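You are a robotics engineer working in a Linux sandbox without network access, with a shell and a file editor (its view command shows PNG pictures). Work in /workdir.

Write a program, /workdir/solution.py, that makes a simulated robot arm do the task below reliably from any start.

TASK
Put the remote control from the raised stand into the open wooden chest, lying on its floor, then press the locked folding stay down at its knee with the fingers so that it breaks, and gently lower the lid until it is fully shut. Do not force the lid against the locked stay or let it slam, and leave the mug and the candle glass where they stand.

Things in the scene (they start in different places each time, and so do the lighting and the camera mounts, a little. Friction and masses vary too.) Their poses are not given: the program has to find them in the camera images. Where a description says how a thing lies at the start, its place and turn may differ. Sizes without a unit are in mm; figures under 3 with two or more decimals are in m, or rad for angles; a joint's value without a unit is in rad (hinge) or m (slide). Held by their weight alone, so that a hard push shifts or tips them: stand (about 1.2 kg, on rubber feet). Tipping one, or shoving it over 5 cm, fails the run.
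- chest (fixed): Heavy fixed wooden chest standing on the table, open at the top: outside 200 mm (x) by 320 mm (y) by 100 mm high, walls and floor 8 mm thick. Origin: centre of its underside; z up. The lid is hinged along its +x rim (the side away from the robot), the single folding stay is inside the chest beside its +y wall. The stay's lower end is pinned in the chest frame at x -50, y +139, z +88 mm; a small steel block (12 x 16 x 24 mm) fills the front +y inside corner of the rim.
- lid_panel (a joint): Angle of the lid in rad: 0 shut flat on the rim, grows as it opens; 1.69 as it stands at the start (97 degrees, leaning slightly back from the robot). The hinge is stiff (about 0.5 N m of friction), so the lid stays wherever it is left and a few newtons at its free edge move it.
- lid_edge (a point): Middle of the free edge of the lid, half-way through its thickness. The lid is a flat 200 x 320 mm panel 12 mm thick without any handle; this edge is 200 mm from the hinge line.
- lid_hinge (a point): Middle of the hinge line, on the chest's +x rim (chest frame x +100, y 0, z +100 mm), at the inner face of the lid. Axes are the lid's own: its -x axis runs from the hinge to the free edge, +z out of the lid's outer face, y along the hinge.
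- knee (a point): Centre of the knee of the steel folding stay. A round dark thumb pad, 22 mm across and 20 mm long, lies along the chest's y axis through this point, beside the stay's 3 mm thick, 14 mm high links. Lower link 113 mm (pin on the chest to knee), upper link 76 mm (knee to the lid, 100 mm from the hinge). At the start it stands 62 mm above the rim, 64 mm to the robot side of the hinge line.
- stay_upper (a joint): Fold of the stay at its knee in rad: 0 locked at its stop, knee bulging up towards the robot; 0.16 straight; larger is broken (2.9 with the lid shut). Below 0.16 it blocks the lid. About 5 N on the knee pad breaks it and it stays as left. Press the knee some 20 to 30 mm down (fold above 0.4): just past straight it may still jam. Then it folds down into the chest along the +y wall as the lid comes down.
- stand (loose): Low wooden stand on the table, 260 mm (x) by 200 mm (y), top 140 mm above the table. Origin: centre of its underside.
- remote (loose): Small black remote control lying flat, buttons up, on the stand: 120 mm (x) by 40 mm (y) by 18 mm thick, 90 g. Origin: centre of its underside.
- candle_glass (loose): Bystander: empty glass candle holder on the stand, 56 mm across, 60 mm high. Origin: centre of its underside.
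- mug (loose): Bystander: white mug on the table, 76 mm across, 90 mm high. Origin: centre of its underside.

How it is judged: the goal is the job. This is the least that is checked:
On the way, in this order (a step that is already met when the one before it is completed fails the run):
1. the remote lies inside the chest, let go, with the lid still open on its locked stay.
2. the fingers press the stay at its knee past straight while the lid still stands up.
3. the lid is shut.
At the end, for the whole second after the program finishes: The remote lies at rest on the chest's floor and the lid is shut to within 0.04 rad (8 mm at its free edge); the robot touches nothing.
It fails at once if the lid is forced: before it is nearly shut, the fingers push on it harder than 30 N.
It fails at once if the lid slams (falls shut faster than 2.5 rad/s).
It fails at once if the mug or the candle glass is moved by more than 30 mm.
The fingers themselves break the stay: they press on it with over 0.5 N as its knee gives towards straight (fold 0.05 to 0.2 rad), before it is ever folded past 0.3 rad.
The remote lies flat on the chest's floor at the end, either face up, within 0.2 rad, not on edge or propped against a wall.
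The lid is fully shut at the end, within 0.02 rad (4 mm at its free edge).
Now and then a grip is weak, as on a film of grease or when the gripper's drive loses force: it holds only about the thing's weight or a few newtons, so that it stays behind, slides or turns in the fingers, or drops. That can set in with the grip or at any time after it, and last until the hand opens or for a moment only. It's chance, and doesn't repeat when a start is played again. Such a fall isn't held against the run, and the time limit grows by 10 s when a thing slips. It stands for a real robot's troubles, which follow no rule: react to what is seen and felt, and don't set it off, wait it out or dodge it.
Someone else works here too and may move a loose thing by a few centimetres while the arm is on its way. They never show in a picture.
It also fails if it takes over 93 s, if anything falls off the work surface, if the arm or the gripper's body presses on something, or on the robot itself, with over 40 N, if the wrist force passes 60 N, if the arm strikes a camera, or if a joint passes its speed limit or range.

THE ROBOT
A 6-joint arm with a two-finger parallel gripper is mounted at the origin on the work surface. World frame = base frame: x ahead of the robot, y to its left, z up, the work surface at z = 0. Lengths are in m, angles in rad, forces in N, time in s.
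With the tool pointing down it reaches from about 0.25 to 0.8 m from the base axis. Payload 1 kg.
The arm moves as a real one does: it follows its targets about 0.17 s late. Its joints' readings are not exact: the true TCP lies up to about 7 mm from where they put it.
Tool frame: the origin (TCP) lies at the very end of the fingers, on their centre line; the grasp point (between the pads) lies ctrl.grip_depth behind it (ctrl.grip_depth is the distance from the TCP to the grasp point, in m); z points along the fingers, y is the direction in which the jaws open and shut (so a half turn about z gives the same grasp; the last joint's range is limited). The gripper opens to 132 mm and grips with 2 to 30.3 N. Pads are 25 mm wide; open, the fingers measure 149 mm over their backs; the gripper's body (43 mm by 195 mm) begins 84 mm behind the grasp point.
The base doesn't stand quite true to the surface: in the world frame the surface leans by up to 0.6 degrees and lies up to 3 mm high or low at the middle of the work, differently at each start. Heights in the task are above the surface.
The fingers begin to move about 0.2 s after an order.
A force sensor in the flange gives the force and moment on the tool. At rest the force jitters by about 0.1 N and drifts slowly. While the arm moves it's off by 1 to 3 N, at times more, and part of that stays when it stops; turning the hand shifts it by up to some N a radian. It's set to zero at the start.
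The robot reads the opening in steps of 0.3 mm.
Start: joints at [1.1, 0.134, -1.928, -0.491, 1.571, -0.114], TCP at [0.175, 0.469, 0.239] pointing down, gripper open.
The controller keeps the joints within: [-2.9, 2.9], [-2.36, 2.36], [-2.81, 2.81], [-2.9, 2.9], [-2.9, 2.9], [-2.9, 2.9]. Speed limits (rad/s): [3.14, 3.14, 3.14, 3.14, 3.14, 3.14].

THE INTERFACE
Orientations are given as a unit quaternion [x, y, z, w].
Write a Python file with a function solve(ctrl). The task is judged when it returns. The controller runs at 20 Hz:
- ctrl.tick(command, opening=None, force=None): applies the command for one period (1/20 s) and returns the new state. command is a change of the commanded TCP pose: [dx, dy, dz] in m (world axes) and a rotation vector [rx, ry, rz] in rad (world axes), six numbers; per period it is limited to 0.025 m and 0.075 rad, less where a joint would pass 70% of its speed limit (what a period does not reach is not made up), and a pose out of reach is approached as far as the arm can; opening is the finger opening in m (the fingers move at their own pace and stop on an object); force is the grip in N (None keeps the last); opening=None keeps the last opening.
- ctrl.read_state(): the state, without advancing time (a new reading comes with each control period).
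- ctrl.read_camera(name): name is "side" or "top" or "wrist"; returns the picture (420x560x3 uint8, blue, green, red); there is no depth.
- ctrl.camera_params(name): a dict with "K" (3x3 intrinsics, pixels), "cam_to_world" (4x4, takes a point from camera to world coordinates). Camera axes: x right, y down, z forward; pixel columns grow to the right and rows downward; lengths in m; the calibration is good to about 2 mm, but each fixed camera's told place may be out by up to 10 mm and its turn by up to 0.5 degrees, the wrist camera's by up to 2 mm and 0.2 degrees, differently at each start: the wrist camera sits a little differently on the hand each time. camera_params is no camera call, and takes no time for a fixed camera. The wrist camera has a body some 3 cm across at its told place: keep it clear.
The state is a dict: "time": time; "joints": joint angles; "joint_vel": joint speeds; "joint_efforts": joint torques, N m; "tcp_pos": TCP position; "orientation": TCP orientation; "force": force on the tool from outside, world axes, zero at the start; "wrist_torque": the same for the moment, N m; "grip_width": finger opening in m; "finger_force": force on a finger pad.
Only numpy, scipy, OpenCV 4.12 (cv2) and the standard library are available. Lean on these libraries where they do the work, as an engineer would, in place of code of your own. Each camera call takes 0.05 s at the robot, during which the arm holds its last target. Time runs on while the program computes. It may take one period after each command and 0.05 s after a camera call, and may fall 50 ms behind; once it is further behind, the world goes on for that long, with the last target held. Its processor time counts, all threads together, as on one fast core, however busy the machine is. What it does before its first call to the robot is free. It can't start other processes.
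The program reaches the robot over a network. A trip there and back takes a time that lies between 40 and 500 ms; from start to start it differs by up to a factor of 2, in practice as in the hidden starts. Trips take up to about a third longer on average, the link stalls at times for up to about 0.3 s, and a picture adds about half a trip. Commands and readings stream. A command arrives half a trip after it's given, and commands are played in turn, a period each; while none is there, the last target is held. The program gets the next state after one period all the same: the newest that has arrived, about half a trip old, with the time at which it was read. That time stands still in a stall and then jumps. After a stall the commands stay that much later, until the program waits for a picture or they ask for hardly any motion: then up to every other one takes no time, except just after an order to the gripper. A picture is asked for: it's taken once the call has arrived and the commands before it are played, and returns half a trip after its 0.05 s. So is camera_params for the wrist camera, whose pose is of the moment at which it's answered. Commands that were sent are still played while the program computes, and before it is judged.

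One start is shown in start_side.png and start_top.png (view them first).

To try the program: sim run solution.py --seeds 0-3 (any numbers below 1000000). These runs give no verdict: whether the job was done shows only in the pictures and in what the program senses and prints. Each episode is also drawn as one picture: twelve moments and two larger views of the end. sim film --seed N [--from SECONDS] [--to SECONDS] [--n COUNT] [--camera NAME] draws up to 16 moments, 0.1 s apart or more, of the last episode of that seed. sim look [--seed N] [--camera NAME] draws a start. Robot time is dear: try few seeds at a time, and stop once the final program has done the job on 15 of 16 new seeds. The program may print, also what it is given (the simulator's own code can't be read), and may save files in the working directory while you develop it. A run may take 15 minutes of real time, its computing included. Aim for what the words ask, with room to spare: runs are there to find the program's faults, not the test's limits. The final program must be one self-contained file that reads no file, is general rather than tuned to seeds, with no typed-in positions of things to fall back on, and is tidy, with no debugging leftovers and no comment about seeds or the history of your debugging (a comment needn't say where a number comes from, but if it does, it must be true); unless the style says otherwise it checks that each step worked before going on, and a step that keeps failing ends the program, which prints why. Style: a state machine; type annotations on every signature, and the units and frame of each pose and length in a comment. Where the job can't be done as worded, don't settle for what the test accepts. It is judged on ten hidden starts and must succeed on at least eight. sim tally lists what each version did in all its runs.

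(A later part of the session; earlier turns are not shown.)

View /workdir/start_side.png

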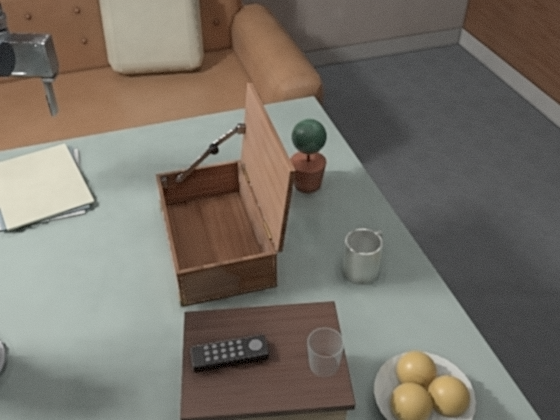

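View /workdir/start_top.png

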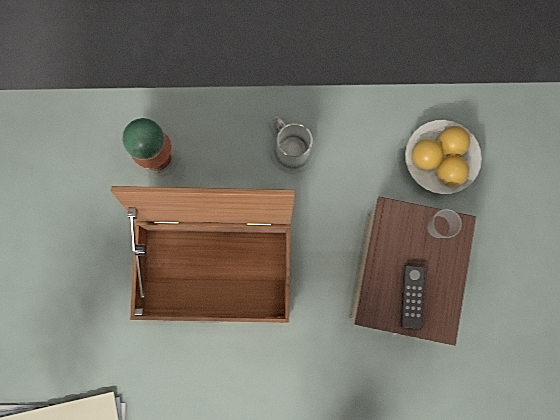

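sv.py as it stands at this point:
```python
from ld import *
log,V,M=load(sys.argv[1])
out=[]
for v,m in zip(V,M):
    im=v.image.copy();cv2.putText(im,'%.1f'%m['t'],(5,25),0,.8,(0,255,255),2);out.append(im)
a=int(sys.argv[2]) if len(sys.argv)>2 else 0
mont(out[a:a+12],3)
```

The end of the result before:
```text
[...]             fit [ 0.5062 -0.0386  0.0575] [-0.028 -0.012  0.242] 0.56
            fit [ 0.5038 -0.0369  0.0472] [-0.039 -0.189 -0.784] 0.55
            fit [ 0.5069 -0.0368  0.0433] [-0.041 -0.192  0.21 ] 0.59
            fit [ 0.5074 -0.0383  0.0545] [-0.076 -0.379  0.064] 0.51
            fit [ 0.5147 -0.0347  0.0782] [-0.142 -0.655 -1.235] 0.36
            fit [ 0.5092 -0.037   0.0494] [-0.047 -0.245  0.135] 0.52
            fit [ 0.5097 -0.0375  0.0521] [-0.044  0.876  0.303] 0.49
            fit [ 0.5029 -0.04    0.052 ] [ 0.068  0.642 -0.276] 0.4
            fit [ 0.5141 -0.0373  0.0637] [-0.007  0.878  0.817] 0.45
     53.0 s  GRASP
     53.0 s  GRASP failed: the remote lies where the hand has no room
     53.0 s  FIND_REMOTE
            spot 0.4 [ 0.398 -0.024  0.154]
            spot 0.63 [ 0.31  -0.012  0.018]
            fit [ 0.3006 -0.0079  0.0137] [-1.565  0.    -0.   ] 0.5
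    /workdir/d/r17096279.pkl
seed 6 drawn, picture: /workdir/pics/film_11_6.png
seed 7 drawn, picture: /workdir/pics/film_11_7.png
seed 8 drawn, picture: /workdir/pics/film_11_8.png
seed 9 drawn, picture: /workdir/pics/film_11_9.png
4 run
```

View /workdir/pics/film_11_9.png

```bash
cd /workdir; python3 sv.py d/r17096279.pkl 5; cp m1.png m2.png;  python3 sv.py d/r17133490.pkl 4; cp m1.png m3.png; python3 sv.py d/r17042981.pkl 3
```

View /workdir/m2.png

View /workdir/m3.png

View /workdir/m1.png

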